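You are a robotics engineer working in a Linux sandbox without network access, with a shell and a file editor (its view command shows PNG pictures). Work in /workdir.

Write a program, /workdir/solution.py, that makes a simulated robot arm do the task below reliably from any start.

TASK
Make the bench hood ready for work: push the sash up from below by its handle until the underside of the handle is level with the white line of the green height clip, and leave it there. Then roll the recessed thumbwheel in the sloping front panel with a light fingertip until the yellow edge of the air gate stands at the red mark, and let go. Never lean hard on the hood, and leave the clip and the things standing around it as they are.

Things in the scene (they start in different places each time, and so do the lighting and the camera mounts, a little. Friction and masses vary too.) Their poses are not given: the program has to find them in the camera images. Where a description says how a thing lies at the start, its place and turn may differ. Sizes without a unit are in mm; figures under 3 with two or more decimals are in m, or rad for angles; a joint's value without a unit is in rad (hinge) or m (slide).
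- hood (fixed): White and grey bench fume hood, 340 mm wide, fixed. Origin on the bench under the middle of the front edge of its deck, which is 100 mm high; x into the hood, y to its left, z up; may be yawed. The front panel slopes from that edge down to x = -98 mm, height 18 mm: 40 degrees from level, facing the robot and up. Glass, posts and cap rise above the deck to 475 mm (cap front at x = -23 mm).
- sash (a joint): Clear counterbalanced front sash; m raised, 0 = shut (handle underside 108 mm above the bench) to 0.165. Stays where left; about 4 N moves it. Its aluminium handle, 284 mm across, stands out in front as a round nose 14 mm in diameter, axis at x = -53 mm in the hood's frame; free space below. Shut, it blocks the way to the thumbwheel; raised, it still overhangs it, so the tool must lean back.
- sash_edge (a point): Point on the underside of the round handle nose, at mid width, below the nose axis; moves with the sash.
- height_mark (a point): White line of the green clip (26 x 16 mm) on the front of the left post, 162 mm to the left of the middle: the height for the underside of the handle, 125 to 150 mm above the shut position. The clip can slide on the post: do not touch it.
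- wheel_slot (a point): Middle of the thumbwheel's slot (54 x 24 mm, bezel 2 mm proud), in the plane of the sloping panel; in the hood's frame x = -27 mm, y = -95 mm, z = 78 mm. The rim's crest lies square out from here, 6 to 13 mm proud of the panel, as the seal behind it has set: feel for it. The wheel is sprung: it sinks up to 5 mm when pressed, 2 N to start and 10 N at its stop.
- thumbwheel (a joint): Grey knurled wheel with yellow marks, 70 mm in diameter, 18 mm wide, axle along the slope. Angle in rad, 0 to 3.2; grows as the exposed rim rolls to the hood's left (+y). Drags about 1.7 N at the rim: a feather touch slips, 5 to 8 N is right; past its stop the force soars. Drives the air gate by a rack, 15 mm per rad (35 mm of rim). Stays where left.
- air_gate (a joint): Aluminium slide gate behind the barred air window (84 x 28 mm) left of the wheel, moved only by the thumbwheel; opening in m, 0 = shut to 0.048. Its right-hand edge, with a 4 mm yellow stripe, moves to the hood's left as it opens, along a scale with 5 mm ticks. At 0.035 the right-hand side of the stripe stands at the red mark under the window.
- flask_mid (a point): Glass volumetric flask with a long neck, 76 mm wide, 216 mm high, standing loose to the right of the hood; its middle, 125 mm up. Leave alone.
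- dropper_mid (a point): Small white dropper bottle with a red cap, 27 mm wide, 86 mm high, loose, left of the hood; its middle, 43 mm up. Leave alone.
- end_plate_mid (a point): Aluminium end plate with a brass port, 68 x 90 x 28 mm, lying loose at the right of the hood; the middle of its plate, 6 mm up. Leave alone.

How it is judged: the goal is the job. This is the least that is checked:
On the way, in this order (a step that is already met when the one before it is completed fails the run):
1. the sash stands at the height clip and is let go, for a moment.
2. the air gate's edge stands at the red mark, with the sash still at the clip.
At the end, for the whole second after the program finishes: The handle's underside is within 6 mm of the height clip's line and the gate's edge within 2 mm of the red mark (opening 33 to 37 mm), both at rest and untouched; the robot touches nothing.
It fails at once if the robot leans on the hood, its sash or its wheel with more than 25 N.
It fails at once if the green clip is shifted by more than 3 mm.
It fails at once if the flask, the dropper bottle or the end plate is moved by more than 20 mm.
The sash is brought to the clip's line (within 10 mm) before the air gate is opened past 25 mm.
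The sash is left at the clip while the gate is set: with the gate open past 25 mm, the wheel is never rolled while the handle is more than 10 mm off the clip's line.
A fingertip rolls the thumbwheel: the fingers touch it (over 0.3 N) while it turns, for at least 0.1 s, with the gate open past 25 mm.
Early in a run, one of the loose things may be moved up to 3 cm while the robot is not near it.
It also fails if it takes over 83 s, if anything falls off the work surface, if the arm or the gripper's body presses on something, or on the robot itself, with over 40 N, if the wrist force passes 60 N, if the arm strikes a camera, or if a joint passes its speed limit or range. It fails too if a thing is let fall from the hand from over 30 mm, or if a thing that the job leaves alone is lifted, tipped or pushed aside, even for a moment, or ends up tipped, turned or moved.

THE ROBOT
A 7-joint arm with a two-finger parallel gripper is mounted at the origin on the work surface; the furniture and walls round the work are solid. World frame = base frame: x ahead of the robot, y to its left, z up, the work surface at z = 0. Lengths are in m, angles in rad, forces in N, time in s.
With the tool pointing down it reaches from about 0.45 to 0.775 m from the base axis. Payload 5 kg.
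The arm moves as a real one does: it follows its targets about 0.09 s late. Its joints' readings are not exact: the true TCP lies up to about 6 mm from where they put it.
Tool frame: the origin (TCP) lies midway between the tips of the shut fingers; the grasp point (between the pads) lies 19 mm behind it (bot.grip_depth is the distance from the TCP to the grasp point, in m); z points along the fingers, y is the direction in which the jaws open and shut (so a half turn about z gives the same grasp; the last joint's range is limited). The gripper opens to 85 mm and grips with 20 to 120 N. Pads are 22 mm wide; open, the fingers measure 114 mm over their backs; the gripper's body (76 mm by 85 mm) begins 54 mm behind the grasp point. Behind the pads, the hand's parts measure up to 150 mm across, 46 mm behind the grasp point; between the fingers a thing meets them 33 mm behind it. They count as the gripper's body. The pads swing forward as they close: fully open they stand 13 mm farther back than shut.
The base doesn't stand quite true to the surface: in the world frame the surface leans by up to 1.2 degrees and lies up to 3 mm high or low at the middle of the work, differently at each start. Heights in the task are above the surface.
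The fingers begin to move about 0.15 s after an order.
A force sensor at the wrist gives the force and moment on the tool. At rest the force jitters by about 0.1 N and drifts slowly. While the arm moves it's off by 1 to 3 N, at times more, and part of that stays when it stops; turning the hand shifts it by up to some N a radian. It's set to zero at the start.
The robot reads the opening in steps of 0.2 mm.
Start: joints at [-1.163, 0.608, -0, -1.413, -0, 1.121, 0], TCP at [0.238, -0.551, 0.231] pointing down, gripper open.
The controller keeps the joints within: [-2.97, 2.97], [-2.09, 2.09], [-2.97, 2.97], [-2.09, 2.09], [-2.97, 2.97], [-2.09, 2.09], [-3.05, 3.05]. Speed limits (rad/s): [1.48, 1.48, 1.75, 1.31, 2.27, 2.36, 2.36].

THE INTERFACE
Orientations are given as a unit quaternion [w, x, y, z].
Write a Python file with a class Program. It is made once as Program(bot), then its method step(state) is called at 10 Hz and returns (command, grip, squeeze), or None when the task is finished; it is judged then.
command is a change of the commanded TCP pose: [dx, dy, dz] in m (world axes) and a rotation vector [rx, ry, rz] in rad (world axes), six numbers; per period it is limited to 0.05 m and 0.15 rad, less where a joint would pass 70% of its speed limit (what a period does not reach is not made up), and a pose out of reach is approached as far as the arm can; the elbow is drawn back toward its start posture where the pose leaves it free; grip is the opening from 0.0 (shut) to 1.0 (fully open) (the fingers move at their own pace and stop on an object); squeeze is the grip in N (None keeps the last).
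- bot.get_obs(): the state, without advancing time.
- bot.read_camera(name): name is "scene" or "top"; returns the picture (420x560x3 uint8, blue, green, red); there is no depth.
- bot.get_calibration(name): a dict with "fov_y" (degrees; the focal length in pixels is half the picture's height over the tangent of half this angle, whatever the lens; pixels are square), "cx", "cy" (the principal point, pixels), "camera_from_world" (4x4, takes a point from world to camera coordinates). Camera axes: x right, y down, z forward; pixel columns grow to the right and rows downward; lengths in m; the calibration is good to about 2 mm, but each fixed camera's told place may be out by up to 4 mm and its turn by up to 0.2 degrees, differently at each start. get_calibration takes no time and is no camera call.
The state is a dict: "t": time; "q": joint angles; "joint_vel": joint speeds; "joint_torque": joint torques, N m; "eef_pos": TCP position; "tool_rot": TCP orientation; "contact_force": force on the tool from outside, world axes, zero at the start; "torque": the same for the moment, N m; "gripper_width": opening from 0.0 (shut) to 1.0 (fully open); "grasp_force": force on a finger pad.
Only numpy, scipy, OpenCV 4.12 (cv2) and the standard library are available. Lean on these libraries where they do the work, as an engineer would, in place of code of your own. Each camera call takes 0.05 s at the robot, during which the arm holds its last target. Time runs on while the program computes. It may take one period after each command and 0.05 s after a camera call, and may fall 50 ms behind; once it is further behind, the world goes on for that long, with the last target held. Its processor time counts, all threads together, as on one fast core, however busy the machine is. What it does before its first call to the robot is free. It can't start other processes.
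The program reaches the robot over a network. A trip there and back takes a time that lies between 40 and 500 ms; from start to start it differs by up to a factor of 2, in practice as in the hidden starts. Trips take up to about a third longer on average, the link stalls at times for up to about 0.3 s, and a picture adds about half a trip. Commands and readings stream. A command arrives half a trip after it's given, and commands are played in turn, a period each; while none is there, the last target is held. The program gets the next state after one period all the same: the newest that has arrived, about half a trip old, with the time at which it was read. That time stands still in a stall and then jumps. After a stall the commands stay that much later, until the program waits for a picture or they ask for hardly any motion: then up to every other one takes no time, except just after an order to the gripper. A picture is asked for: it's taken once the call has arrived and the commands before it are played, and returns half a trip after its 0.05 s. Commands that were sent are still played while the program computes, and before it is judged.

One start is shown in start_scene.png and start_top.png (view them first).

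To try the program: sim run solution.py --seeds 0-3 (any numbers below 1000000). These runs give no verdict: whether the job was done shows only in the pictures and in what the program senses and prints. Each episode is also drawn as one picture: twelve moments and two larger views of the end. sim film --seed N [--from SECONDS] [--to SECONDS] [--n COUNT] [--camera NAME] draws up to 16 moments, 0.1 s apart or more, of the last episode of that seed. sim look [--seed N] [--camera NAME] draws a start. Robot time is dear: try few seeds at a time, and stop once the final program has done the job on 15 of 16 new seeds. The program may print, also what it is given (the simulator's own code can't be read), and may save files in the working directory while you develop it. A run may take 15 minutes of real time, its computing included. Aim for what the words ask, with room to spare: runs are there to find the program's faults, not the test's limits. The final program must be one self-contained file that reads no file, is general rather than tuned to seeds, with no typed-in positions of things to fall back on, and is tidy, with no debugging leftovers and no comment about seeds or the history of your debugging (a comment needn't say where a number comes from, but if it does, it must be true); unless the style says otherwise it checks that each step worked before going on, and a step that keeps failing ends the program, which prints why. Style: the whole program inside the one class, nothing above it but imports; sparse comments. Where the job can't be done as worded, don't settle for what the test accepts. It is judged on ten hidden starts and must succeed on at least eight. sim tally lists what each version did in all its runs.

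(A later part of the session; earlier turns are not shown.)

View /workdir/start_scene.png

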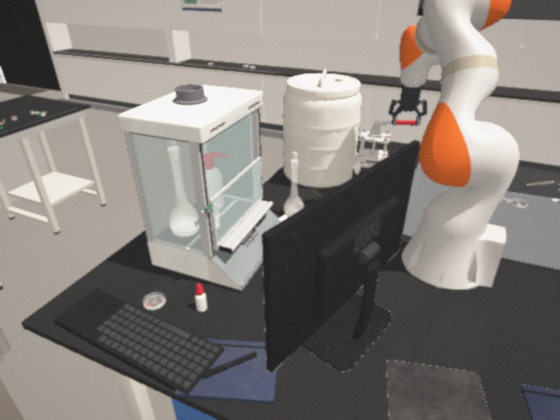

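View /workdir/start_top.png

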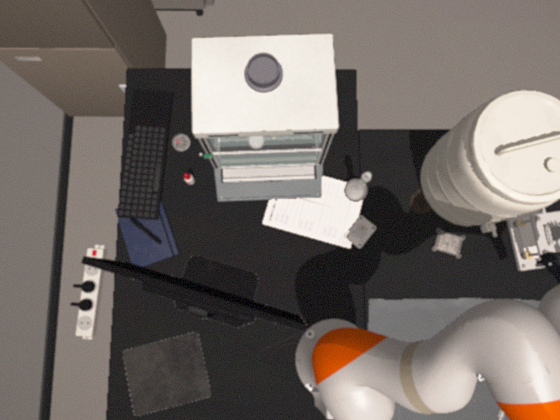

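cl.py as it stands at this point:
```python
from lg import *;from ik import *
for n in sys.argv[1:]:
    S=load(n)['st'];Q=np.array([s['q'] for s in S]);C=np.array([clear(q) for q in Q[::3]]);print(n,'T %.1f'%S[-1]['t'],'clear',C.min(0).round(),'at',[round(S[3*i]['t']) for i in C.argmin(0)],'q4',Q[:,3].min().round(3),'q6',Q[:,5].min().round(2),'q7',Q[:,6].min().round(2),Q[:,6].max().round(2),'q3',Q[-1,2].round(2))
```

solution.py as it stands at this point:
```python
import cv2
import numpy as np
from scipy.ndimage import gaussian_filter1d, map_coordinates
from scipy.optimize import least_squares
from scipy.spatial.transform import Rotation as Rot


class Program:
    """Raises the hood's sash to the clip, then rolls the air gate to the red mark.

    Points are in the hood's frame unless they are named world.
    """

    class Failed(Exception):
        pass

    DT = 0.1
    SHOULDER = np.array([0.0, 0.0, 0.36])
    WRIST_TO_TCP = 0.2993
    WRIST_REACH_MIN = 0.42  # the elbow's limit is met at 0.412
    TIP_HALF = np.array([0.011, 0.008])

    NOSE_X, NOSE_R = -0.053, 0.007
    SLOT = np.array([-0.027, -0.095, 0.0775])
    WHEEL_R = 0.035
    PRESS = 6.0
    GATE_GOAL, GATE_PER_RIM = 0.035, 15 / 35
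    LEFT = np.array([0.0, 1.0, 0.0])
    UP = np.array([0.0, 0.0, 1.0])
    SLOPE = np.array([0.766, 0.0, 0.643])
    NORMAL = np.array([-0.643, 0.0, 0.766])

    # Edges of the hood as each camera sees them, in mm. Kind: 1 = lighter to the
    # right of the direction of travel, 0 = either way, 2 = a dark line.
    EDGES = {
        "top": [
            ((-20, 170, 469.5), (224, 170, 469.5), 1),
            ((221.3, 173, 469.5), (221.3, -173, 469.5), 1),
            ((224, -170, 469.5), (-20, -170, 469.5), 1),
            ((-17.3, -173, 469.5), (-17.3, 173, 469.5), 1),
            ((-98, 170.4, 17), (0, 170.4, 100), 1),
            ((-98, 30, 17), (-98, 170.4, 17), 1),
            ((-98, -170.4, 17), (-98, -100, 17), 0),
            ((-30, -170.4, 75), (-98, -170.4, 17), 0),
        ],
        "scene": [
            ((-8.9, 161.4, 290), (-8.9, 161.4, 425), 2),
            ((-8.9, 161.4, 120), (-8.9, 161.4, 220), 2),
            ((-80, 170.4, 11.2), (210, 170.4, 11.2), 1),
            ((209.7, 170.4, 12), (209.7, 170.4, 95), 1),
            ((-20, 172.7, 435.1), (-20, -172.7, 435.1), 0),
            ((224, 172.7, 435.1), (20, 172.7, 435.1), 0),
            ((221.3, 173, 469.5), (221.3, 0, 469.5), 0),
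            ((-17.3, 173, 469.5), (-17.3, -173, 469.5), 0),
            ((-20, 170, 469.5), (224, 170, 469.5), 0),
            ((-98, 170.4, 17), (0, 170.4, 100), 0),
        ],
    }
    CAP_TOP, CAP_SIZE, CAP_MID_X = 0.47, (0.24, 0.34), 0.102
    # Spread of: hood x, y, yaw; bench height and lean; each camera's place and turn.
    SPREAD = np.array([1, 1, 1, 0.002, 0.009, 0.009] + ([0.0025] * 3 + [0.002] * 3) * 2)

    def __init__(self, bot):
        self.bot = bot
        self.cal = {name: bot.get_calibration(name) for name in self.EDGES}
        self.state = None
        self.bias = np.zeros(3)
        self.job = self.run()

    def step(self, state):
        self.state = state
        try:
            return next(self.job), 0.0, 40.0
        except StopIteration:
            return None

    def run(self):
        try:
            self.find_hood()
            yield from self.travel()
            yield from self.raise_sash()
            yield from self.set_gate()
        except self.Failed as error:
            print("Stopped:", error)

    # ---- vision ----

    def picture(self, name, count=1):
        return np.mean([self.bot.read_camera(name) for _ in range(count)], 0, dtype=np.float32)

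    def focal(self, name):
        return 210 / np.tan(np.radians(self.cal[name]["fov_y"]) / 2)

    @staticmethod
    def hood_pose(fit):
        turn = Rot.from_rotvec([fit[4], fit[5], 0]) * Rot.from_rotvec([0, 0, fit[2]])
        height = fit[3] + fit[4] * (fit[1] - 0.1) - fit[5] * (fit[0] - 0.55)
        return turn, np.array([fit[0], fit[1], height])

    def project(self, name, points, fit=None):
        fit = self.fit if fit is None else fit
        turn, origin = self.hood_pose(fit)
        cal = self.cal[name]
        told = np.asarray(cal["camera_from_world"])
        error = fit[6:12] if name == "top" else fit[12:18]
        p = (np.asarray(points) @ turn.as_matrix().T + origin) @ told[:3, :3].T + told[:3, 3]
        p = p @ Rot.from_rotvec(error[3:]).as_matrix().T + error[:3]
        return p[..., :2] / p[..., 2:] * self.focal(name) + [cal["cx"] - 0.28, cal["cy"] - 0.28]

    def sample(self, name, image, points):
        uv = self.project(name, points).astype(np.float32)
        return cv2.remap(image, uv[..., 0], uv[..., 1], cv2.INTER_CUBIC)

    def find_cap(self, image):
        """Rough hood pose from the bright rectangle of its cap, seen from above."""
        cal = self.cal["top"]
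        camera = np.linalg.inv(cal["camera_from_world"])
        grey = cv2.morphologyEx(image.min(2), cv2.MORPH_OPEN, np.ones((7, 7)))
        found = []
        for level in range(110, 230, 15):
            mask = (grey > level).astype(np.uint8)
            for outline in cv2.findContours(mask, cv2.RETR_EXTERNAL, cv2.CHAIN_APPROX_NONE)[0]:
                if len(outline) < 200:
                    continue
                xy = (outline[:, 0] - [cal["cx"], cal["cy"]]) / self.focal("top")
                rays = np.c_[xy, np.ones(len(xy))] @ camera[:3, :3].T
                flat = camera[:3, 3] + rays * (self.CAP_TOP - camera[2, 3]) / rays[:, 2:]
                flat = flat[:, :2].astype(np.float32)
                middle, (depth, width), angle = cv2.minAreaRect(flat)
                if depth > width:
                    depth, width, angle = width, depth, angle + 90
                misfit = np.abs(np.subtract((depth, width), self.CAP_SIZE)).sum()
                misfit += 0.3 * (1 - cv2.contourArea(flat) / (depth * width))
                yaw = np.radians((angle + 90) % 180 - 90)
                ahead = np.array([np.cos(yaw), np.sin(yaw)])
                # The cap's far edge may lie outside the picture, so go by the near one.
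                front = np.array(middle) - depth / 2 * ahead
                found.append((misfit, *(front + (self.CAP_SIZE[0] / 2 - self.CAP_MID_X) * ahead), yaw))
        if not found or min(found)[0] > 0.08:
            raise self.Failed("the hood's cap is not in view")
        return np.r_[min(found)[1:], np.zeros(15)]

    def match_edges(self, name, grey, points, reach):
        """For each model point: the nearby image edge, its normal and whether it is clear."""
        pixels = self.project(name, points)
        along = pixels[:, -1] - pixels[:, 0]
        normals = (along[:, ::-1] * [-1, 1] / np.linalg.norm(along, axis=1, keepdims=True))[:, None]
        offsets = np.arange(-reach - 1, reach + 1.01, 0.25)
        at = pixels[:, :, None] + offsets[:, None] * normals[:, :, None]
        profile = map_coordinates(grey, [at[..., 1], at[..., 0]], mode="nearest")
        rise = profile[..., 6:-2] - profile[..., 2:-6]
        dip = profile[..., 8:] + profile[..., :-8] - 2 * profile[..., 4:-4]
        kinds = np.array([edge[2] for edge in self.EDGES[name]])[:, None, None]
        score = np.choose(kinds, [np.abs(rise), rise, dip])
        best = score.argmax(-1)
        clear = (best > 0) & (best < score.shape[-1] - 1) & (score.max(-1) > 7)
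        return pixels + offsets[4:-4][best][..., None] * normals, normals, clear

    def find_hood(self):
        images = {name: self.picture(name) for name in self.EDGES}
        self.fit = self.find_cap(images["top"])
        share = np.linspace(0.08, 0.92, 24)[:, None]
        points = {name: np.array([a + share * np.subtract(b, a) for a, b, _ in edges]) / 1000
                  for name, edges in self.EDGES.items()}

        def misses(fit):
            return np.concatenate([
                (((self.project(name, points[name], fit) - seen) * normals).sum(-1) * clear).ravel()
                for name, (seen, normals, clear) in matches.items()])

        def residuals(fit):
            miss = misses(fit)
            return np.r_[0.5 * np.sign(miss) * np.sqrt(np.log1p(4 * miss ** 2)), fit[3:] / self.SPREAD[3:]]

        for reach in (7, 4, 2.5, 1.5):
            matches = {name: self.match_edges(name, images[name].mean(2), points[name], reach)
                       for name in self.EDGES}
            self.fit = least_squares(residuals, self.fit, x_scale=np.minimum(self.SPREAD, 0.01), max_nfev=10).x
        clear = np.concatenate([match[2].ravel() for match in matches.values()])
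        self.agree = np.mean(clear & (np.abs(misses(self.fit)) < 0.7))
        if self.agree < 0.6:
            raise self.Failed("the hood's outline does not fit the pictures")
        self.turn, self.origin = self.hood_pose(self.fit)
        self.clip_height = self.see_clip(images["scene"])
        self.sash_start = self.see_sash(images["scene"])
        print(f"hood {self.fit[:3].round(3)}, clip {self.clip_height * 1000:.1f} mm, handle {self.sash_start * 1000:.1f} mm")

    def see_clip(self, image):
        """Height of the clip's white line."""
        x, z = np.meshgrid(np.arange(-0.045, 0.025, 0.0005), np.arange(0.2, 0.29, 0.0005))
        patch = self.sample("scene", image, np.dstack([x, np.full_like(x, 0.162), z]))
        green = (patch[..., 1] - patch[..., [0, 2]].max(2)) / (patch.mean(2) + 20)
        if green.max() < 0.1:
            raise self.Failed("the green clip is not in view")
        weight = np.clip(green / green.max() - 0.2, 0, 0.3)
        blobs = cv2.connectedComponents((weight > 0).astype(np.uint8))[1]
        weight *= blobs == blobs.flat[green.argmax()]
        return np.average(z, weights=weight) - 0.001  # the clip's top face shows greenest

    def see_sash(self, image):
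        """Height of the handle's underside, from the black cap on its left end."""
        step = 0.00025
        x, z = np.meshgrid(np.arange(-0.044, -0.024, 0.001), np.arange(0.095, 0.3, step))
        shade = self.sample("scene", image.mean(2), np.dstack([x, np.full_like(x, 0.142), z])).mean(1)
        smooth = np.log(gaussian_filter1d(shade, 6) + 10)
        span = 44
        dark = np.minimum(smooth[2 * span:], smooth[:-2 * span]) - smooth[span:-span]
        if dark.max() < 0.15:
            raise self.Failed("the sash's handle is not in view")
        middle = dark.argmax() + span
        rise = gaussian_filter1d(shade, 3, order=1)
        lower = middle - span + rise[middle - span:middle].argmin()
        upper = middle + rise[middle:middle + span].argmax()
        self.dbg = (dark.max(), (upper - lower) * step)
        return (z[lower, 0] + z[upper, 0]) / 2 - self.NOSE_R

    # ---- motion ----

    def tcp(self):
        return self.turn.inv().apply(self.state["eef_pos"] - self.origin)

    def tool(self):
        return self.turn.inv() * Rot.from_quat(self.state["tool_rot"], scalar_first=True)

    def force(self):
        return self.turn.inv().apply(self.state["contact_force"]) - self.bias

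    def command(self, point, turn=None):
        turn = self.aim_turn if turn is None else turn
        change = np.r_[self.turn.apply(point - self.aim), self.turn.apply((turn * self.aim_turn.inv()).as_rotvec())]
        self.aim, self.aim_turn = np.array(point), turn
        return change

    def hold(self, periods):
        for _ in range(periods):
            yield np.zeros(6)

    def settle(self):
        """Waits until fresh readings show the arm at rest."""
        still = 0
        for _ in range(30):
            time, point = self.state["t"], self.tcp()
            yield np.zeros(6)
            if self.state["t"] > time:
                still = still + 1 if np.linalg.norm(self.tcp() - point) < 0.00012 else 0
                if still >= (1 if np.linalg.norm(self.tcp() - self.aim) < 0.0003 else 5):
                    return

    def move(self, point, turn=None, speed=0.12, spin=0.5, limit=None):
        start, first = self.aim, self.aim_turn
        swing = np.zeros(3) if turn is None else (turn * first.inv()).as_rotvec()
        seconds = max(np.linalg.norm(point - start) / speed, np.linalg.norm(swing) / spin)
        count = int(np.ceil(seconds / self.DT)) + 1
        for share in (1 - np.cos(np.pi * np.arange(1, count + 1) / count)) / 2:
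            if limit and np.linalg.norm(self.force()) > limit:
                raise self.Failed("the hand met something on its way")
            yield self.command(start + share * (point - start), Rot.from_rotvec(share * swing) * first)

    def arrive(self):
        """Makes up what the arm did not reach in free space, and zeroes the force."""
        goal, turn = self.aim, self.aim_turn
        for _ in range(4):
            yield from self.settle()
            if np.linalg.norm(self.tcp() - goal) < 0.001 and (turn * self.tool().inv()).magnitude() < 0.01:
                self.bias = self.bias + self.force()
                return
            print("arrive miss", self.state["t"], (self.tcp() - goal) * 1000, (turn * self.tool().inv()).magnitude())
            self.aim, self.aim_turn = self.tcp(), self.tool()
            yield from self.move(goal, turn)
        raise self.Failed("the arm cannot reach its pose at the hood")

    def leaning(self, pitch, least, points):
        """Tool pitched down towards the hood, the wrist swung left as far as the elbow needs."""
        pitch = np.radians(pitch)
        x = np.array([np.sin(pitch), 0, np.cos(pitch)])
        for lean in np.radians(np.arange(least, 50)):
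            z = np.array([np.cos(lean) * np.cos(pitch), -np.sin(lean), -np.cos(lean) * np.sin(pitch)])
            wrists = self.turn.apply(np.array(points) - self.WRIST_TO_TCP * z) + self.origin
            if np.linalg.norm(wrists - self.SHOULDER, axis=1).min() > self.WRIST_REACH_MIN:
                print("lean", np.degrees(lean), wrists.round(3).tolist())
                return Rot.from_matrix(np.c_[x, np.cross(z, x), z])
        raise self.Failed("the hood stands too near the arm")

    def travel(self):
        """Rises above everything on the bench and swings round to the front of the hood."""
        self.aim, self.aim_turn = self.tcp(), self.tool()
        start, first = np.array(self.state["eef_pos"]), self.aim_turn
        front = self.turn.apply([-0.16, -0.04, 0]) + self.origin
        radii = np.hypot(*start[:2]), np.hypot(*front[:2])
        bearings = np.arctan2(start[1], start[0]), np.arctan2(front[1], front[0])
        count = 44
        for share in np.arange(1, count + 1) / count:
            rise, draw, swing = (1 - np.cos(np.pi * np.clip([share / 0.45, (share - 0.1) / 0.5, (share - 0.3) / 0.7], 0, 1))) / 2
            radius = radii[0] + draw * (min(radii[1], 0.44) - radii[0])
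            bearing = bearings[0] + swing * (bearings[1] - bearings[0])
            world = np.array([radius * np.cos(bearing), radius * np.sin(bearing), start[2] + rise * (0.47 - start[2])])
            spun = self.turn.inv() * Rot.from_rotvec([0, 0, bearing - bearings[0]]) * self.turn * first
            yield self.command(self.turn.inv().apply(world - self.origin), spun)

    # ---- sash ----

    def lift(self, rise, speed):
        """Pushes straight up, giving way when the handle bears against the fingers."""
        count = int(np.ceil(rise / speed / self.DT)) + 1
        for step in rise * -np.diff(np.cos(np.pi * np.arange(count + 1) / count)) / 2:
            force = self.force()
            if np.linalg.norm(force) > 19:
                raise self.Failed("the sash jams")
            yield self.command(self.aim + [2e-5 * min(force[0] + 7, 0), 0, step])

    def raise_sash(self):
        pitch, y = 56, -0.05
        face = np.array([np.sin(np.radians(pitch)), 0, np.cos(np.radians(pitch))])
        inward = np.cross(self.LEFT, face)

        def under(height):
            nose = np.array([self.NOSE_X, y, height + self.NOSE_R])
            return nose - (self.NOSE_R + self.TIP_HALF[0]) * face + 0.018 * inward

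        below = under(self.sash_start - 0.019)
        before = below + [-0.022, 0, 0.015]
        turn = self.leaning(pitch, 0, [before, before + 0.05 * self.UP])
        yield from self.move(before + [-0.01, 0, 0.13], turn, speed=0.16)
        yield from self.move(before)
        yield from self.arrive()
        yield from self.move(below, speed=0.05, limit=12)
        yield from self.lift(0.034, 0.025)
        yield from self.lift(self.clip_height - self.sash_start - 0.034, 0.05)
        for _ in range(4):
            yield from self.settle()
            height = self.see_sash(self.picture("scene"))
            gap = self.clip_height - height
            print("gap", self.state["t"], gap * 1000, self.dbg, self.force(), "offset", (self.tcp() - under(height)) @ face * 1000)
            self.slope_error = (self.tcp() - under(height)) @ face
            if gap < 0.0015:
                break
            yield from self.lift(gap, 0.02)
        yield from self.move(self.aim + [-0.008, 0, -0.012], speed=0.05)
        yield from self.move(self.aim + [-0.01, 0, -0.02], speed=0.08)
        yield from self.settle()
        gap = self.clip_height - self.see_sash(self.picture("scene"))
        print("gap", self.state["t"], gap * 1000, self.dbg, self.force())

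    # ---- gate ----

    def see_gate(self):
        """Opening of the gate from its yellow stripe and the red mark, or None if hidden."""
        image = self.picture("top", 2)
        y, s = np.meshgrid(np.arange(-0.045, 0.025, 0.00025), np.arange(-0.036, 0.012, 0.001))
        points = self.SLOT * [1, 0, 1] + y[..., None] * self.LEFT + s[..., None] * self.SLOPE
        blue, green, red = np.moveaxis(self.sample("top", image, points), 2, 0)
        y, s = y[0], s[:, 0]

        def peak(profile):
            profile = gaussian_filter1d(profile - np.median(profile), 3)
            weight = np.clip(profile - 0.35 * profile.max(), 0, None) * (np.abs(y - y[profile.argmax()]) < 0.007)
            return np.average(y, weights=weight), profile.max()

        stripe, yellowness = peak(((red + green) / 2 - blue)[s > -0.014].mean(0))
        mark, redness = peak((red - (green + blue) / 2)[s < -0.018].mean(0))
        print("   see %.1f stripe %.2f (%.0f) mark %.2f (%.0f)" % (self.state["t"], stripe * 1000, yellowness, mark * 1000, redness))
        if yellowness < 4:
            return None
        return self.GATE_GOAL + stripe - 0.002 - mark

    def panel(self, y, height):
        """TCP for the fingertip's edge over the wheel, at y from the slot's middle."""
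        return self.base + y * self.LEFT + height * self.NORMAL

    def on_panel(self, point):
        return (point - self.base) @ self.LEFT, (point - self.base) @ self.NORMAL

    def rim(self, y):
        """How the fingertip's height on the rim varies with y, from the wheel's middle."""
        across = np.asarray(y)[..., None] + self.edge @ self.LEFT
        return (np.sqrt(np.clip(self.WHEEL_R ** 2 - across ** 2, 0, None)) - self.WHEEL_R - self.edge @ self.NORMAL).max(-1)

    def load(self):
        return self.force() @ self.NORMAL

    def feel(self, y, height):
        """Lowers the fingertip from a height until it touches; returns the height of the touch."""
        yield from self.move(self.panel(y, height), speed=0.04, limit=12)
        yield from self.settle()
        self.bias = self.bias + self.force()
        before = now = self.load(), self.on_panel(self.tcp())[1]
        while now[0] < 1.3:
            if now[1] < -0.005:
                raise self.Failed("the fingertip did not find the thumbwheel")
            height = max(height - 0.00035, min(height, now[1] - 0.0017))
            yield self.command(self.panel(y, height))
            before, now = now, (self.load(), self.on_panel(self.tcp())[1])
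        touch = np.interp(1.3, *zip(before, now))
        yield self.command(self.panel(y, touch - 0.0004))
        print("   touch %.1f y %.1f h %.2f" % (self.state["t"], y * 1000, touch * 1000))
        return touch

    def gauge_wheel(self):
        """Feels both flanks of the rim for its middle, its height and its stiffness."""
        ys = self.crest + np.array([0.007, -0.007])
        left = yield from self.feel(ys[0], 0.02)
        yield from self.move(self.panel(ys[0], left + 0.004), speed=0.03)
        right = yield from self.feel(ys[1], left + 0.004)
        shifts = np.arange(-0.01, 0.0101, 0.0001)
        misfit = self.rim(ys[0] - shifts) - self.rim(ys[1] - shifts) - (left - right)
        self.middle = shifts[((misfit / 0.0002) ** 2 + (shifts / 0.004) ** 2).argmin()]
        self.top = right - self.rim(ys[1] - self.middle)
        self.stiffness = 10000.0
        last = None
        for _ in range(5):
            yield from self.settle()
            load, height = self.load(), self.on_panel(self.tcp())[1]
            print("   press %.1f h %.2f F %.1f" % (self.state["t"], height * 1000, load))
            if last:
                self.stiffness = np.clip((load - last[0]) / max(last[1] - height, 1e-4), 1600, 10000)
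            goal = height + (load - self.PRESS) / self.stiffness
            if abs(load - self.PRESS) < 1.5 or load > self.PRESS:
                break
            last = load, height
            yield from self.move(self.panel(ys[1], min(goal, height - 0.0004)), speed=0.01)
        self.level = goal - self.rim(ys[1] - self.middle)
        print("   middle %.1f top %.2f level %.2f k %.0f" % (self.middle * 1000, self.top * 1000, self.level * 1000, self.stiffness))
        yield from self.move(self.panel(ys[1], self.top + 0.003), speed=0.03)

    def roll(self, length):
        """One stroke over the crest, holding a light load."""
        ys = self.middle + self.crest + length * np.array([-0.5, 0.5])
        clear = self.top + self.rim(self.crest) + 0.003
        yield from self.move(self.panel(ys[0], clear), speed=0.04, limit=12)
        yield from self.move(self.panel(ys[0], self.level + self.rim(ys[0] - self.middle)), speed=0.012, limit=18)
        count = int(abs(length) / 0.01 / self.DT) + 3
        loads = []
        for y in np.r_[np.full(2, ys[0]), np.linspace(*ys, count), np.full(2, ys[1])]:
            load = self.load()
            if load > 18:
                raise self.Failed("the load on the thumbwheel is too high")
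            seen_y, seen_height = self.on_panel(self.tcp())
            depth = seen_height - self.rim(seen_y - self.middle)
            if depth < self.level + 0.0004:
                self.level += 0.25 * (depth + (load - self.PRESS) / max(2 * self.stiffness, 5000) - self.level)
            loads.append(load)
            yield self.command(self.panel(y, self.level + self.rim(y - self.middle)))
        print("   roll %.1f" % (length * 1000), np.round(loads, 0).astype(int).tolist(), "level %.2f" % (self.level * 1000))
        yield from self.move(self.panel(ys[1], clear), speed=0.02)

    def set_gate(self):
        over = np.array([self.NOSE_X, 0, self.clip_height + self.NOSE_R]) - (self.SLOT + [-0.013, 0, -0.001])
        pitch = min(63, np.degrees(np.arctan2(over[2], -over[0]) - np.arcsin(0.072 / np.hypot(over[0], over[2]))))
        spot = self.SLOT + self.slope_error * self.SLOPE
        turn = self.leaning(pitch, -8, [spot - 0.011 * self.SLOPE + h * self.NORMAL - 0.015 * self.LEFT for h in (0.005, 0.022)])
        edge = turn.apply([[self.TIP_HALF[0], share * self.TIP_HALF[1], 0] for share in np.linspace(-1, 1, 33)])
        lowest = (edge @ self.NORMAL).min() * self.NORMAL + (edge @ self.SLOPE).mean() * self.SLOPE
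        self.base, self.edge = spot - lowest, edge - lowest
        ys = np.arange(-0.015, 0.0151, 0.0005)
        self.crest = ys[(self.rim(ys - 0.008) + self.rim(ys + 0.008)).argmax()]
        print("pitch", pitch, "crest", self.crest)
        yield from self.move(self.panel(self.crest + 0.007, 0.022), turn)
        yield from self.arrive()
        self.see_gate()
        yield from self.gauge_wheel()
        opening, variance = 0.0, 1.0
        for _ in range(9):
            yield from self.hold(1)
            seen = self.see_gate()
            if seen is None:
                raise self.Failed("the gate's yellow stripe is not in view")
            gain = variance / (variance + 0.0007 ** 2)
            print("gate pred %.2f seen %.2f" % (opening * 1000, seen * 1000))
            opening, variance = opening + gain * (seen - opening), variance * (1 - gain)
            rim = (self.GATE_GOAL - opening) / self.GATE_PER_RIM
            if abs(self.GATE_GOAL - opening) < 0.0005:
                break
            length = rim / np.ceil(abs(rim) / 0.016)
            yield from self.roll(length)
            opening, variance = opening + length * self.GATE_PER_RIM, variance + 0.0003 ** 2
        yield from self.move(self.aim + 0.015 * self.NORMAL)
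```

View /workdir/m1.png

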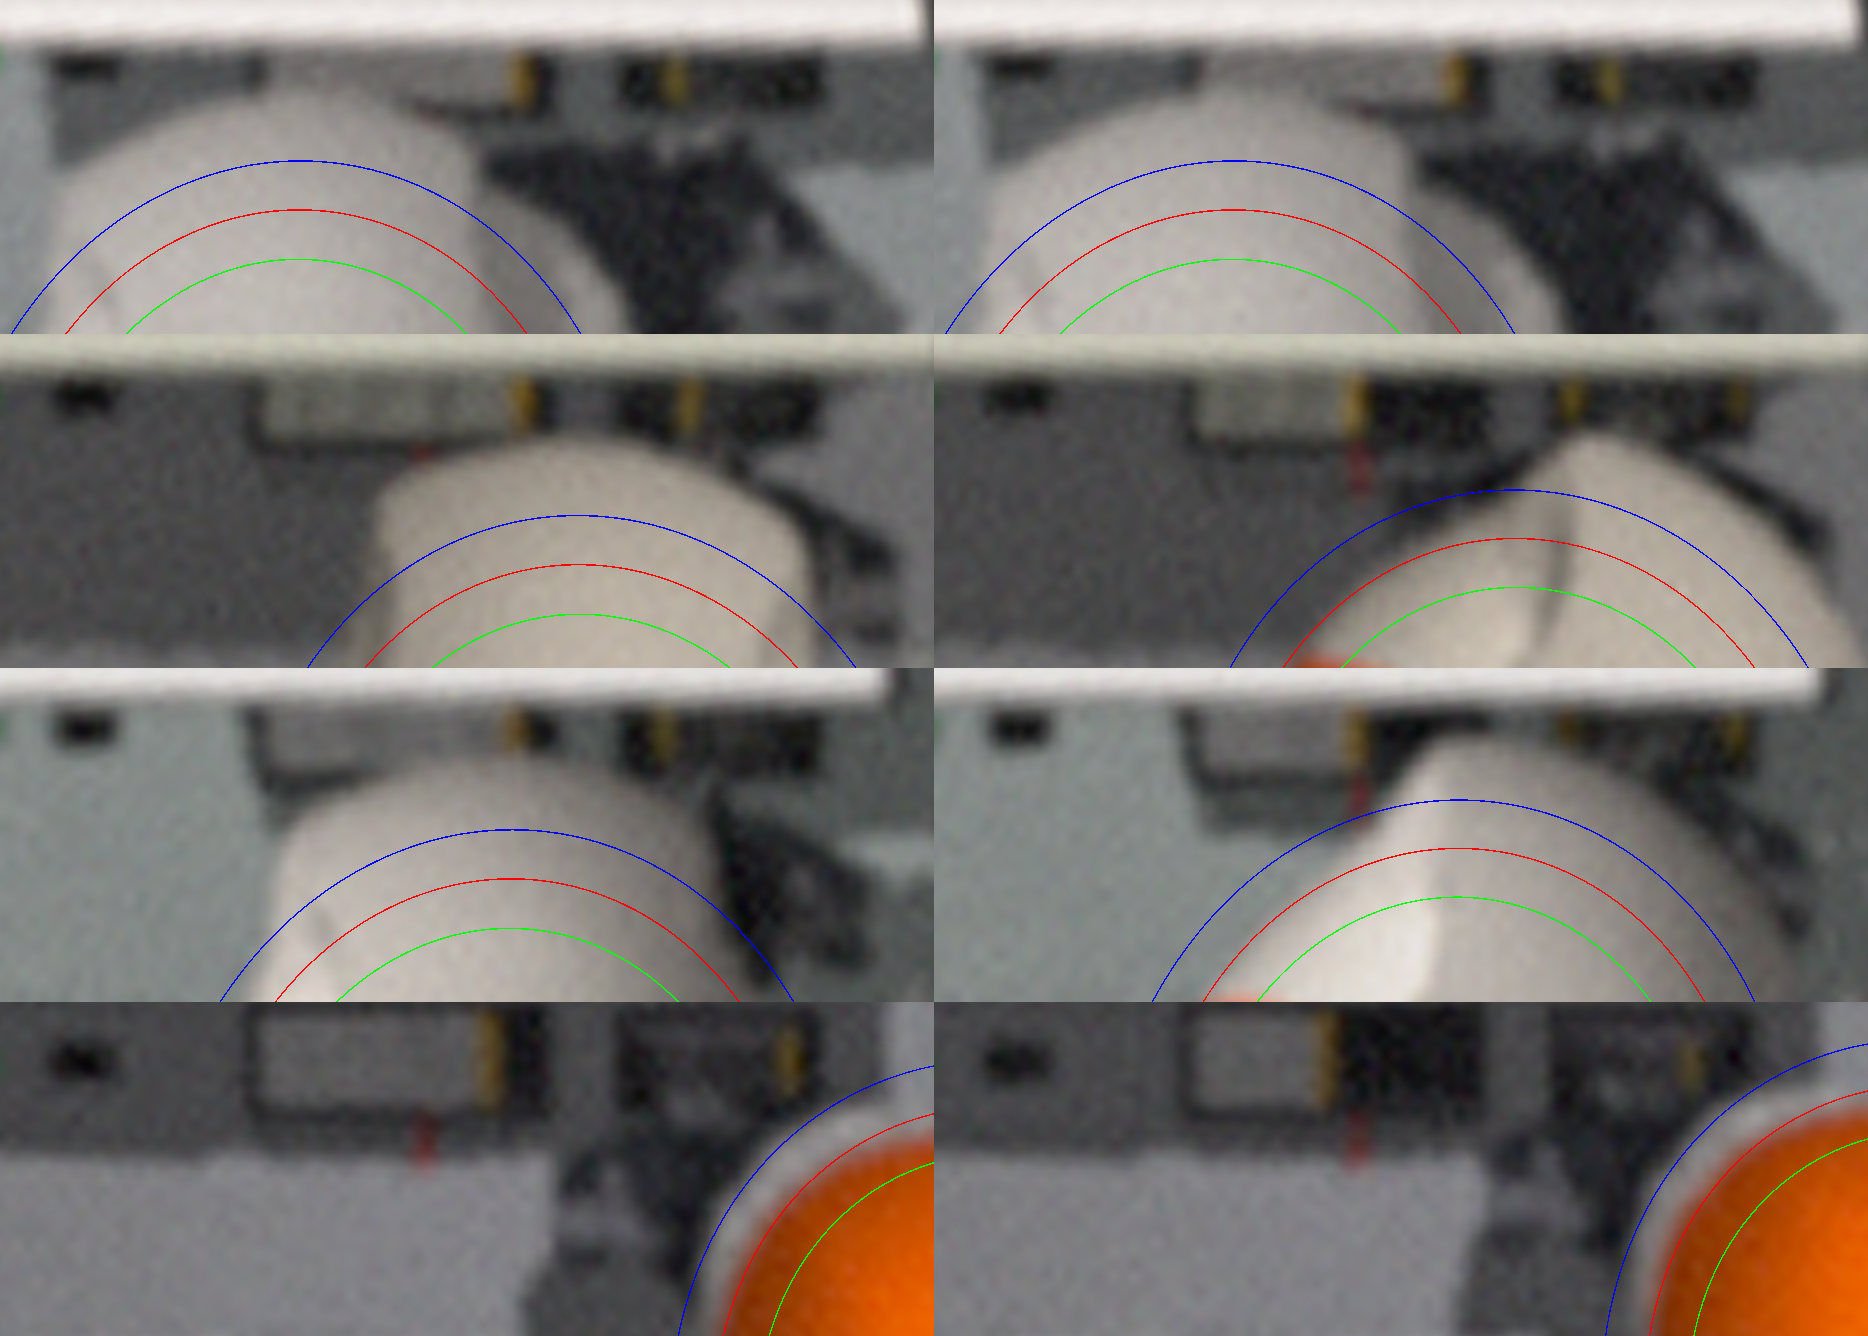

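```bash
cd /workdir; cat solution.py wrap.txt > dev.py; cat >> dev.py <<'E'
_Q=Program
class Program(_Q):
    def leaning(s,pitch,least,points): return _Q.leaning(s,pitch,24 if least<0 else least,points)
    def run(s):
        s.find_hood(); s.clip_height=0.268
        yield from s.travel()
        g=s.raise_sash()
        for c in g:
            yield c
            if hasattr(s,'slope_error') and s.state['t']>14 and not np.any(c) and s.tcp()[2]>s.aim[2]-.001 and s.aim[2]>.245: break
        while s.force()[2]>-7 and s.aim[2]<.29:
            yield s.command(s.aim+[0,0,.0003])
        yield from s.move(s.aim+[-.008,0,-.012],speed=.05)
        yield from s.settle()
        print('at stop (273 expected)',s.see_sash(s.picture('scene'))*1000,s.dbg)
        g=s.set_gate()
        for c in g:
            yield c
            if hasattr(s,'level'): break
E
sim run dev.py --seeds 1-1
```

```text
seed 1: ran (31.72 s, 0.19 s of it while the program computed)
  peaks (forces smoothed over 0.04 s; joint_speed as a share of its limit): {'wrist_N': 12.95, 'joint_speed': 0.68}
  printed:
    log 165246
    hood [0.581 0.194 0.131], clip 241.0 mm, handle 110.8 mm
    lean 25.0 [[0.346, 0.239, 0.314], [0.346, 0.239, 0.364]]
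    gap 13.9083 25.249999999999883 (np.float32(0.88446045), np.float64(0.016)) [-3.13617886 -1.9246661  -3.87198165] offset 3.109321336599527
    at stop (273 expected) 274.62500000000017 (np.float32(0.90912795), np.float64(0.01425))
    lean 24.000000000000004 [[0.425, 0.185, 0.319], [0.414, 0.183, 0.332]]
    pitch 63 crest -0.007499999999999993
       see 20.9 stripe -36.83 (29) mark 20.74 (1)
       touch 26.4 y -0.5 h 5.99
       touch 28.7 y -14.5 h 7.43
       press 29.0 h 7.05 F 1.5
       press 29.5 h 6.64 F 2.0
       press 30.2 h 4.23 F 5.8
       middle -3.7 top 7.61 level 4.27 k 1600
seed 1 drawn, picture: /workdir/pics/film_20_1.png
1 run
```

```bash
cd /workdir; python3 - <<'E'
s=open('solution.py').read()
a=s.index("    # ---- motion ----")
head=s[:a]
head=head.replace('''    Points are in the hood's frame unless they are named world.
''','''    Points are in the hood's frame unless they are named world. The steps are
    generators that yield one command per period.
''')
head=head.replace("    TIP_HALF =","    WRIST_SHADE = 0.103  # the wrist hides what lies this near its centre\n    TIP_HALF =")
head=head.replace("    PRESS = 6.0\n    GATE_GOAL, GATE_PER_RIM = 0.035, 15 / 35\n","    GATE_GOAL, GATE_PER_RIM, STRIPE = 0.035, 15 / 35, 0.004\n    STROKE = 0.0175\n")
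head=head.replace("        self.bias = np.zeros(3)\n","        self.bias = np.zeros(3)\n        self.press = 6.0\n        self.marks = []\n")
head=head.replace('''        try:
            self.find_hood()
            yield from self.travel()
            yield from self.raise_sash()
            yield from self.set_gate()
        except self.Failed as error:
            print("Stopped:", error)
''','''        try:
            self.find_hood()
            yield from self.travel()
            yield from self.raise_sash()
            yield from self.reach_wheel()
            yield from self.gauge_wheel()
            yield from self.set_gate()
            if abs(self.sash_gap()) > 0.005:
                raise self.Failed("the sash has left the clip's line")
            print("Done")
        except self.Failed as error:
            print("Stopped:", error)
        if self.aim is not None:
            yield from self.move(self.aim + [-0.012, 0, 0.003])
            yield from self.settle()
''')
head=head.replace("        self.state = None\n","        self.state = self.aim = None\n")
head=head.replace('''    def picture(self, name, count=1):
        return np.mean([self.bot.read_camera(name) for _ in range(count)], 0, dtype=np.float32)
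''','''    def picture(self, name):
        return self.bot.read_camera(name).astype(np.float32)
''')
head=head.replace('''        self.agree = np.mean(clear & (np.abs(misses(self.fit)) < 0.7))
        if self.agree < 0.6:''','''        if np.mean(clear & (np.abs(misses(self.fit)) < 0.7)) < 0.6:''')
head=head.replace('''        self.sash_start = self.see_sash(images["scene"])
        print(f"hood {self.fit[:3].round(3)}, clip {self.clip_height * 1000:.1f} mm, handle {self.sash_start * 1000:.1f} mm")
''','''        self.sash_height = self.see_sash(images["scene"])
        print(f"Hood x, y, yaw {self.fit[:3].round(3)}; clip at {self.clip_height * 1000:.1f} mm")
''')
head=head.replace('''        self.dbg = (dark.max(), (upper - lower) * step)
        return (z[lower, 0] + z[upper, 0]) / 2 - self.NOSE_R
''','''        return (z[lower, 0] + z[upper, 0]) / 2 - 0.0078

    def sash_gap(self):
        self.sash_height = self.see_sash(self.picture("scene"))
        return self.clip_height - self.sash_height

    def see_gate(self):
        """Opening of the gate from its yellow stripe and the red mark, or None if hidden."""
        y, s = np.arange(-0.047, 0.025, 0.00025), np.arange(-0.03, 0.012, 0.001)
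        points = self.SLOT * [1, 0, 1] + y[:, None] * self.LEFT + s[:, None, None] * self.SLOPE
        patch = self.sample("top", self.picture("top"), points)

        def line(rows, colour, ground):
            """Place and strength of a coloured line, with the light's tint taken out."""
            own, other = (rows @ colour).mean(0), (rows @ ground).mean(0)
            profile = gaussian_filter1d(own - other * np.median(own / (other + 1e-3)), 3)
            weight = np.clip(profile - 0.35 * profile.max(), 0, None) * (np.abs(y - y[profile.argmax()]) < 0.006)
            return (weight @ y) / (weight.sum() + 1e-9), profile.max()

        stripe, yellowness = line(patch[(s > -0.014) & (s < self.gate_top)], [0, 0.5, 0.5], [1, 0, 0])
        mark, redness = line(patch[s < -0.017], [0, 0, 1], [0.5, 0.5, 0])
        if redness > 8:
            self.marks.append(mark)
        self.dbg = stripe, yellowness, mark, redness
        if yellowness < 8 or not self.marks:
            return None
        return self.GATE_GOAL + stripe - self.STRIPE / 2 - np.median(self.marks)
''')
body='''    # ---- motion ----

    def to_hood(self, world):
        return self.turn.inv().apply(world - self.origin)

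    def tcp(self):
        return self.to_hood(self.state["eef_pos"])

    def tool(self):
        return self.turn.inv() * Rot.from_quat(self.state["tool_rot"], scalar_first=True)

    def force(self):
        return self.turn.inv().apply(self.state["contact_force"]) - self.bias

    def command(self, point, turn=None):
        turn = self.aim_turn if turn is None else turn
        change = self.turn.apply([point - self.aim, (turn * self.aim_turn.inv()).as_rotvec()])
        self.aim, self.aim_turn = point, turn
        return change.ravel()

    @staticmethod
    def ease(share):
        return (1 - np.cos(np.pi * np.clip(share, 0, 1))) / 2

    def shares(self, seconds):
        count = int(np.ceil(seconds / self.DT)) + 1
        return self.ease(np.arange(1, count + 1) / count)

    def move(self, point, turn=None, speed=0.12, limit=np.inf):
        start, first = self.aim, self.aim_turn
        swing = np.zeros(3) if turn is None else (turn * first.inv()).as_rotvec()
        for share in self.shares(max(np.linalg.norm(point - start) / speed, np.linalg.norm(swing) / 0.4)):
            if np.linalg.norm(self.force()) > limit:
                raise self.Failed("the hand met something on its way")
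            yield self.command(start + share * (point - start), Rot.from_rotvec(share * swing) * first)

    def settle(self):
        """Waits until fresh readings show the arm at rest."""
        still = 0
        for _ in range(30):
            time, point = self.state["t"], self.tcp()
            yield np.zeros(6)
            if self.state["t"] > time:
                still = still + 1 if np.linalg.norm(self.tcp() - point) < 0.00012 else 0
                if still >= (1 if np.linalg.norm(self.tcp() - self.aim) < 0.0003 else 5):
                    return

    def arrive(self):
        """In free space: makes up what the arm did not reach, then zeroes the force."""
        goal, turn = self.aim, self.aim_turn
        for _ in range(4):
            yield from self.settle()
            short, askew = np.linalg.norm(self.tcp() - goal), (turn * self.tool().inv()).magnitude()
            if short > 0.0003 or askew > 0.01:
                self.aim, self.aim_turn = self.tcp(), self.tool()
            if short < 0.001 and askew < 0.01:
                self.bias = self.bias + self.force()
                return
            yield from self.move(goal, turn, speed=0.05)
        raise self.Failed("the arm cannot reach its pose at the hood")

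    def wrists(self, points, turn):
        return np.asarray(points) - turn.apply([0, 0, self.WRIST_TO_TCP])

    def within_reach(self, wrists):
        return np.linalg.norm(wrists - self.to_hood(self.SHOULDER), axis=-1) > self.WRIST_REACH_MIN

    def leaning(self, pitch, least, points):
        """Tool pitched down towards the hood, its wrist swung left only as far as the elbow
        needs: more would draw the elbow over the furniture on that side."""
        x = np.array([np.sin(pitch), 0, np.cos(pitch)])
        for lean in np.radians(np.arange(least, 50)):
            z = np.cos(lean) * np.cross(self.LEFT, x) - np.sin(lean) * self.LEFT
            turn = Rot.from_matrix(np.c_[x, np.cross(z, x), z])
            if self.within_reach(self.wrists(points, turn)).all():
                return turn
        raise self.Failed("the hood stands too near the arm")

    def travel(self):
        """Rises above the things on the bench and swings round to the front of the hood."""
        self.aim, self.aim_turn = self.tcp(), self.tool()
        start, first = np.array(self.state["eef_pos"]), self.turn * self.aim_turn
        front = self.turn.apply([-0.16, -0.04, 0]) + self.origin
        radii = np.hypot(*start[:2]), min(np.hypot(*front[:2]), 0.44)
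        bearings = np.arctan2(start[1], start[0]), np.arctan2(front[1], front[0])
        for share in np.arange(1, 45) / 44:
            rise, draw, swing = self.ease([share / 0.45, (share - 0.1) / 0.5, (share - 0.3) / 0.7])
            radius, bearing = np.interp(draw, (0, 1), radii), np.interp(swing, (0, 1), bearings)
            world = np.array([radius * np.cos(bearing), radius * np.sin(bearing), np.interp(rise, (0, 1), (start[2], 0.47))])
            yield self.command(self.to_hood(world), self.turn.inv() * Rot.from_rotvec([0, 0, bearing - bearings[0]]) * first)

    # ---- sash ----

    def lift(self, rise, speed):
        """Pushes straight up, giving way when the handle wedges against the fingers."""
        for step in rise * np.diff(self.shares(rise / speed), prepend=0):
            force = self.force()
            if np.linalg.norm(force) > 19:
                raise self.Failed("the sash jams")
            yield self.command(self.aim + [2e-5 * min(force[0] + 7, 0), 0, step])

    def raise_sash(self):
        pitch = np.radians(56)
        face = np.array([np.sin(pitch), 0, np.cos(pitch)])

        def under(height):
            """TCP with the handle's nose lying on the side of the shut fingers."""
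            nose = np.array([self.NOSE_X, -0.05, height + self.NOSE_R])
            return nose - (self.NOSE_R + self.TIP_HALF[0]) * face + 0.018 * np.cross(self.LEFT, face)

        before = under(self.sash_height) + [-0.022, 0, -0.004]
        turn = self.leaning(pitch, 0, [before, before + 0.05 * self.UP])
        yield from self.move(before + [-0.01, 0, 0.13], turn, speed=0.16, limit=15)
        for _ in range(2):
            yield from self.move(under(self.sash_height) + [-0.022, 0, -0.004], limit=15)
            yield from self.arrive()
            yield from self.move(under(self.sash_height - 0.019), speed=0.05, limit=12)
            gap = self.clip_height - self.sash_height
            if gap > 0.04:
                yield from self.lift(0.034, 0.025)
                yield from self.lift(gap - 0.034, 0.05)
            else:
                yield from self.lift(gap, 0.025)
            for _ in range(4):
                yield from self.settle()
                gap = self.sash_gap()
                if gap < 0.0015:
                    break
                yield from self.lift(min(gap, 0.04), 0.025)
            # The touch tells how far off the arm is up the slope, where the wheel is narrow.
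            self.slope_error = (self.tcp() - under(self.sash_height)) @ face
            yield from self.move(self.aim + [-0.008, 0, -0.012], speed=0.05)
            yield from self.move(self.aim + [-0.01, 0, -0.02], speed=0.08)
            gap = self.sash_gap()
            if abs(gap) < 0.004:
                print(f"Handle at {self.sash_height * 1000:.1f} mm")
                return
            if gap < 0:
                raise self.Failed("the sash went past the clip's line")
        raise self.Failed("the sash does not stay at the clip's line")

    # ---- thumbwheel ----

    def panel(self, y, height):
        """TCP for the fingertip's edge at a height over the panel, y from the slot's middle."""
        return self.base + y * self.LEFT + height * self.NORMAL

    def on_panel(self):
        point = self.tcp() - self.base
        return point @ self.LEFT, point @ self.NORMAL

    def rim(self, y):
        """Height of the fingertip on the rim, from the crest, at y from the wheel's middle."""
        across = np.asarray(y)[..., None] + self.edge @ self.LEFT
        arc = np.sqrt(np.clip(self.WHEEL_R ** 2 - across ** 2, 0, None)) - self.WHEEL_R
        return (arc - self.edge @ self.NORMAL).max(-1)

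    def load(self):
        return self.force() @ self.NORMAL

    def reach_wheel(self):
        """Comes to the wheel as steeply as the raised handle allows, one edge of the tip lowest."""
        nose = np.array([self.NOSE_X, 0, self.sash_height + self.NOSE_R]) - (self.SLOT - [0.013, 0, 0.001])
        pitch = np.arctan2(nose[2], -nose[0]) - np.arcsin(0.072 / np.hypot(nose[0], nose[2]))
        spot = self.SLOT + self.slope_error * self.SLOPE
        extremes = [spot - 0.011 * self.SLOPE - 0.015 * self.LEFT + height * self.NORMAL for height in (0.005, 0.022)]
        turn = self.leaning(min(pitch, np.radians(63)), -8, extremes)
        edge = turn.apply([[*self.TIP_HALF * [1, share], 0] for share in np.linspace(-1, 1, 33)])
        lowest = (edge @ self.NORMAL).min() * self.NORMAL + (edge @ self.SLOPE).mean() * self.SLOPE
        self.base, self.edge = spot - lowest, edge - lowest
        ys = np.arange(-0.015, 0.0151, 0.0005)
        self.crest = ys[(self.rim(ys - 0.008) + self.rim(ys + 0.008)).argmax()]
        yield from self.move(self.panel(self.crest + 0.007, 0.019), turn, limit=12)

    def feel(self, y):
        """Lowers the fingertip until it touches, and returns the height of the touch."""
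        yield from self.arrive()
        before = now = 0.0, self.on_panel()[1]
        height = now[1]
        while now[0] < 1.3:
            if now[1] < -0.005 or self.state["t"] > 60:
                raise self.Failed("the fingertip did not find the thumbwheel")
            # Never far ahead of the last reading, so that a stalled link cannot drive it in.
            height = max(height - 0.00035, min(height, now[1] - 0.0015))
            yield self.command(self.panel(y, height))
            before, now = now, (self.load(), self.on_panel()[1])
        touch = np.interp(1.3, *zip(before, now))
        yield self.command(self.panel(y, touch - 0.0004))
        return touch

    def gauge_wheel(self):
        """Feels both flanks of the rim for its middle, then presses to learn how it gives."""
        left_y, right_y = self.crest + 0.007, self.crest - 0.007
        left = yield from self.feel(left_y)
        yield from self.move(self.panel(left_y, left + 0.004), speed=0.03)
        yield from self.move(self.panel(right_y, left + 0.004), speed=0.05)
        right = yield from self.feel(right_y)
        shifts = np.arange(-0.012, 0.0121, 0.0001)
        misfit = self.rim(left_y - shifts) - self.rim(right_y - shifts) - (left - right)
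        self.middle = shifts[((misfit / 0.0002) ** 2 + (shifts / 0.004) ** 2).argmin()]
        self.clear = right - self.rim(right_y - self.middle) + 0.003
        self.stiffness, last = 10000.0, None
        for _ in range(5):
            yield from self.settle()
            load, height = self.load(), self.on_panel()[1]
            if last:
                self.stiffness = np.clip((load - last[0]) / max(last[1] - height, 1e-4), 1600, 10000)
            goal = height + (load - self.press) / self.stiffness
            if load > self.press - 1.5:
                break
            last = load, height
            yield from self.move(self.panel(right_y, np.clip(goal, height - 0.002, height - 0.0004)), speed=0.01)
        else:
            raise self.Failed("the thumbwheel does not bear the fingertip")
        self.level = goal - self.rim(right_y - self.middle)
        yield from self.move(self.panel(right_y, self.clear), speed=0.03)

    def roll(self, length):
        """One stroke over the crest under a light load."""
        start, end = self.middle + self.crest + length * np.array([-0.5, 0.5])
        yield from self.move(self.panel(start, self.clear), speed=0.08, limit=12)
        yield from self.arrive()
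        yield from self.move(self.panel(start, self.level + self.rim(start - self.middle)), speed=0.014, limit=18)
        for y in np.r_[start, np.linspace(start, end, int(abs(length) / 0.0012) + 3), end, end]:
            load, (seen_y, seen_height) = self.load(), self.on_panel()
            if load > 18:
                raise self.Failed("the load on the thumbwheel is too high")
            seen_level = seen_height - self.rim(seen_y - self.middle)
            if seen_level < self.level + 0.0004:
                wanted = seen_level + (load - self.press) / max(2 * self.stiffness, 5000)
                self.level += 0.25 * (wanted - self.level)
            yield self.command(self.panel(y, self.level + self.rim(y - self.middle)))
        yield from self.move(self.panel(end, self.clear), speed=0.025)

    def look_at_gate(self):
        """Steps back just far enough for the top camera to see the gate, and reads it."""
        camera = self.to_hood(np.linalg.inv(self.cal["top"]["camera_from_world"])[:3, 3])
        sights = [self.SLOT * [1, 0, 1] + y * self.LEFT + s * self.SLOPE - camera
                  for y, s in ((-0.007, -0.027), (-0.02, -0.014), (-0.04, -0.014))]
        past_handle = np.array([self.NOSE_X - self.NOSE_R, 0, self.sash_height + self.NOSE_R]) - camera
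        shadow = camera + past_handle * ((self.SLOT - camera) @ self.NORMAL) / (past_handle @ self.NORMAL)
        self.gate_top = max((shadow - self.SLOT) @ self.SLOPE, -0.006)
        steps = np.mgrid[0:-0.0601:-0.004, -0.03:0.0801:0.005, 0:1].reshape(3, -1).T
        steps = steps[np.linalg.norm(steps, axis=1).argsort()]
        start = self.aim
        wrists = self.wrists(start + steps, self.aim_turn)
        apart = np.min([np.linalg.norm(np.cross(wrists - camera, s), axis=1) / np.linalg.norm(s) for s in sights], 0)
        for margin in (0, 0.01):
            good = self.within_reach(wrists) & (apart > self.WRIST_SHADE + margin)
            if good.any():
                yield from self.move(start + steps[good.argmax()], speed=0.08)
            opening = self.see_gate()
            if opening is not None:
                return opening
        raise self.Failed("the gate's stripe and the red mark are not in view")

    def set_gate(self):
        """Rolls in strokes. A pixel is as wide as the tolerance, so the readings are
        blended with the distance rolled in a Kalman filter."""
        opening, variance, idle = (yield from self.look_at_gate()), 0.0007 ** 2, 0
        while abs(self.GATE_GOAL - opening) > 0.0006:
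            if self.state["t"] > 74:
                raise self.Failed(f"out of time with the gate at {opening * 1000:.1f} mm")
            length = (self.GATE_GOAL - opening) / self.GATE_PER_RIM
            length /= np.ceil(abs(length) / self.STROKE)
            yield from self.roll(length)
            expected = opening + length * self.GATE_PER_RIM
            surprise = (yield from self.look_at_gate()) - expected
            variance += 0.0003 ** 2
            if abs(surprise) > 0.002:
                variance += surprise ** 2
            idle = idle + 1 if abs(length) > 0.008 and surprise / length < -0.6 * self.GATE_PER_RIM else 0
            if idle == 3:
                raise self.Failed("the fingertip slips on the thumbwheel")
            if idle:
                self.press = 8.0
            gain = variance / (variance + 0.0007 ** 2)
            opening, variance = expected + gain * surprise, variance * (1 - gain)
        print(f"Gate at {opening * 1000:.1f} mm")
'''
open('solution.py','w').write(head+body)
w=open('wrap.txt').read()
w+='''    def see_gate(s):
        r=_P.see_gate(s); d=s.dbg; print('  see %.1f'%s.state['t'],'open',r and round(r*1000,2),'stripe %.2f (%.0f) mark %.2f (%.0f)'%(d[0]*1e3,d[1],d[2]*1e3,d[3]),'at',((s.aim-s.base)*1e3).round(0)); return r
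    def gauge_wheel(s):
        yield from _P.gauge_wheel(s); print('  wheel %.1f slope %.1f middle %.1f top %.1f level %.1f k %.0f crest %.1f'%(s.state['t'],s.slope_error*1e3,s.middle*1e3,s.clear*1e3-3,s.level*1e3,s.stiffness,s.crest*1e3))
    def roll(s,l):
        F=[]
        for c in _P.roll(s,l):
            F.append(s.load()); yield c
        F=np.array(F[-int(abs(l)/.0012)-7:]); print('  roll %.1f (gate %.2f) F %.1f..%.1f mean %.1f'%(l*1e3,l*428.6,F.min(),F.max(),F.mean()))
'''
open('wrap.txt','w').write(w)
E
cat solution.py wrap.txt > dev.py; sim run dev.py --seeds 0-0;  sim run dev.py --seeds 7-8; python3 cl.py 174636 145906 167005
```

```text
seed 0: ran (53.89 s, 0.11 s of it while the program computed)
  peaks (forces smoothed over 0.04 s; joint_speed as a share of its limit): {'wrist_N': 11.62, 'joint_speed': 0.52}
  printed:
    log 174636
    Hood x, y, yaw [ 0.55   0.168 -0.148]; clip at 245.0 mm
    Handle at 245.3 mm
      wheel 28.2 slope 6.8 middle -0.3 top 7.8 level 7.0 k 7989 crest -7.5
      see 28.9 open 4.76 stripe -36.33 (35) mark -8.09 (24) at [-31.  11.   8.]
      roll 14.1 (gate 6.05) F 1.6..7.2 mean 5.1
      see 33.5 open 10.67 stripe -30.43 (32) mark -8.11 (24) at [-27.  14.   8.]
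      roll 14.2 (gate 6.07) F 1.9..6.1 mean 4.2
      see 37.8 open 17.39 stripe -23.72 (34) mark -8.11 (25) at [-27.  14.   8.]
      roll 14.0 (gate 5.98) F 1.4..6.2 mean 4.3
      see 42.3 open 23.06 stripe -18.04 (32) mark -7.94 (24) at [-27.  14.   8.]
      roll 14.0 (gate 5.98) F -0.2..6.4 mean 4.3
      see 46.6 open 29.14 stripe -11.95 (30) mark -8.00 (25) at [-27.  14.   8.]
      roll 13.9 (gate 5.94) F 1.8..6.5 mean 4.5
      see 50.9 open 35.09 stripe -5.99 (31) mark -8.07 (24) at [-27.  14.   8.]
    Gate at 35.0 mm
    Done
seed 0 drawn, picture: /workdir/pics/film_21_0.png
1 run
seed 7: ran (50.51 s, 0.25 s of it while the program computed)
  peaks (forces smoothed over 0.04 s; joint_speed as a share of its limit): {'wrist_N': 6.27, 'joint_speed': 0.54}
  printed:
    log 145906
    Hood x, y, yaw [ 0.559  0.217 -0.084]; clip at 251.5 mm
    Handle at 251.8 mm
      wheel 27.8 slope 6.6 middle -0.4 top 12.3 level 8.6 k 1600 crest -7.5
      see 28.5 open 10.85 stripe -29.65 (25) mark -7.50 (25) at [-38.  21.  12.]
      roll 14.1 (gate 6.04) F 4.2..6.3 mean 5.6
      see 33.2 open 16.93 stripe -23.50 (25) mark -7.36 (26) at [-38.  19.  12.]
      roll 14.1 (gate 6.03) F 4.4..6.4 mean 5.8
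      see 38.0 open 23.63 stripe -16.81 (23) mark -7.44 (26) at [-38.  19.  12.]
      roll 13.7 (gate 5.89) F 4.0..6.1 mean 5.2
      see 42.8 open 29.12 stripe -11.28 (26) mark -7.35 (25) at [-38.  19.  12.]
      roll 13.7 (gate 5.88) F 2.7..5.8 mean 5.0
      see 47.8 open 34.87 stripe -5.53 (26) mark -7.41 (26) at [-38.  19.  12.]
    Gate at 35.0 mm
    Done
seed 8: ran (47.47 s, 0.17 s of it while the program computed)
  peaks (forces smoothed over 0.04 s; joint_speed as a share of its limit): {'wrist_N': 20.92, 'joint_speed': 0.69}
  printed:
    log 167005
    Hood x, y, yaw [0.597 0.227 0.081]; clip at 247.5 mm
    Handle at 247.6 mm
      wheel 29.3 slope 3.3 middle -5.2 top 9.8 level 8.7 k 10000 crest 4.5
      see 29.4 open 11.01 stripe -29.94 (43) mark -7.94 (41) at [-8. -2. 10.]
      roll 14.0 (gate 6.00) F 2.1..3.5 mean 2.8
      see 33.1 open 17.05 stripe -23.95 (41) mark -8.05 (42) at [-8.  6. 10.]
      roll 14.0 (gate 5.99) F 2.3..4.3 mean 3.5
      see 36.8 open 22.9 stripe -18.15 (46) mark -8.21 (42) at [-8.  6. 10.]
      roll 14.0 (gate 6.02) F 2.7..6.0 mean 4.1
      see 40.6 open 28.75 stripe -12.33 (39) mark -8.10 (42) at [-8.  6. 10.]
      roll 14.2 (gate 6.10) F 3.2..6.9 mean 4.6
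      see 44.5 open 34.46 stripe -6.59 (44) mark -8.01 (40) at [-8.  6. 10.]
    Gate at 34.8 mm
    Done
seed 7 drawn, picture: /workdir/pics/film_23_7.png
seed 8 drawn, picture: /workdir/pics/film_23_8.png
2 run
174636 T 52.4 clear [ 95. 102. 128.] at [10, 52, 8] q4 -2.07 q6 0.36 q7 -0.0 2.0 q3 -0.57
145906 T 49.1 clear [ 98.  95. 118.] at [10, 49, 8] q4 -2.094 q6 0.24 q7 -0.0 2.02 q3 -0.61
167005 T 46.0 clear [ 95. 129. 164.] at [10, 9, 8] q4 -2.07 q6 -0.03 q7 -0.0 2.01 q3 0.13
```

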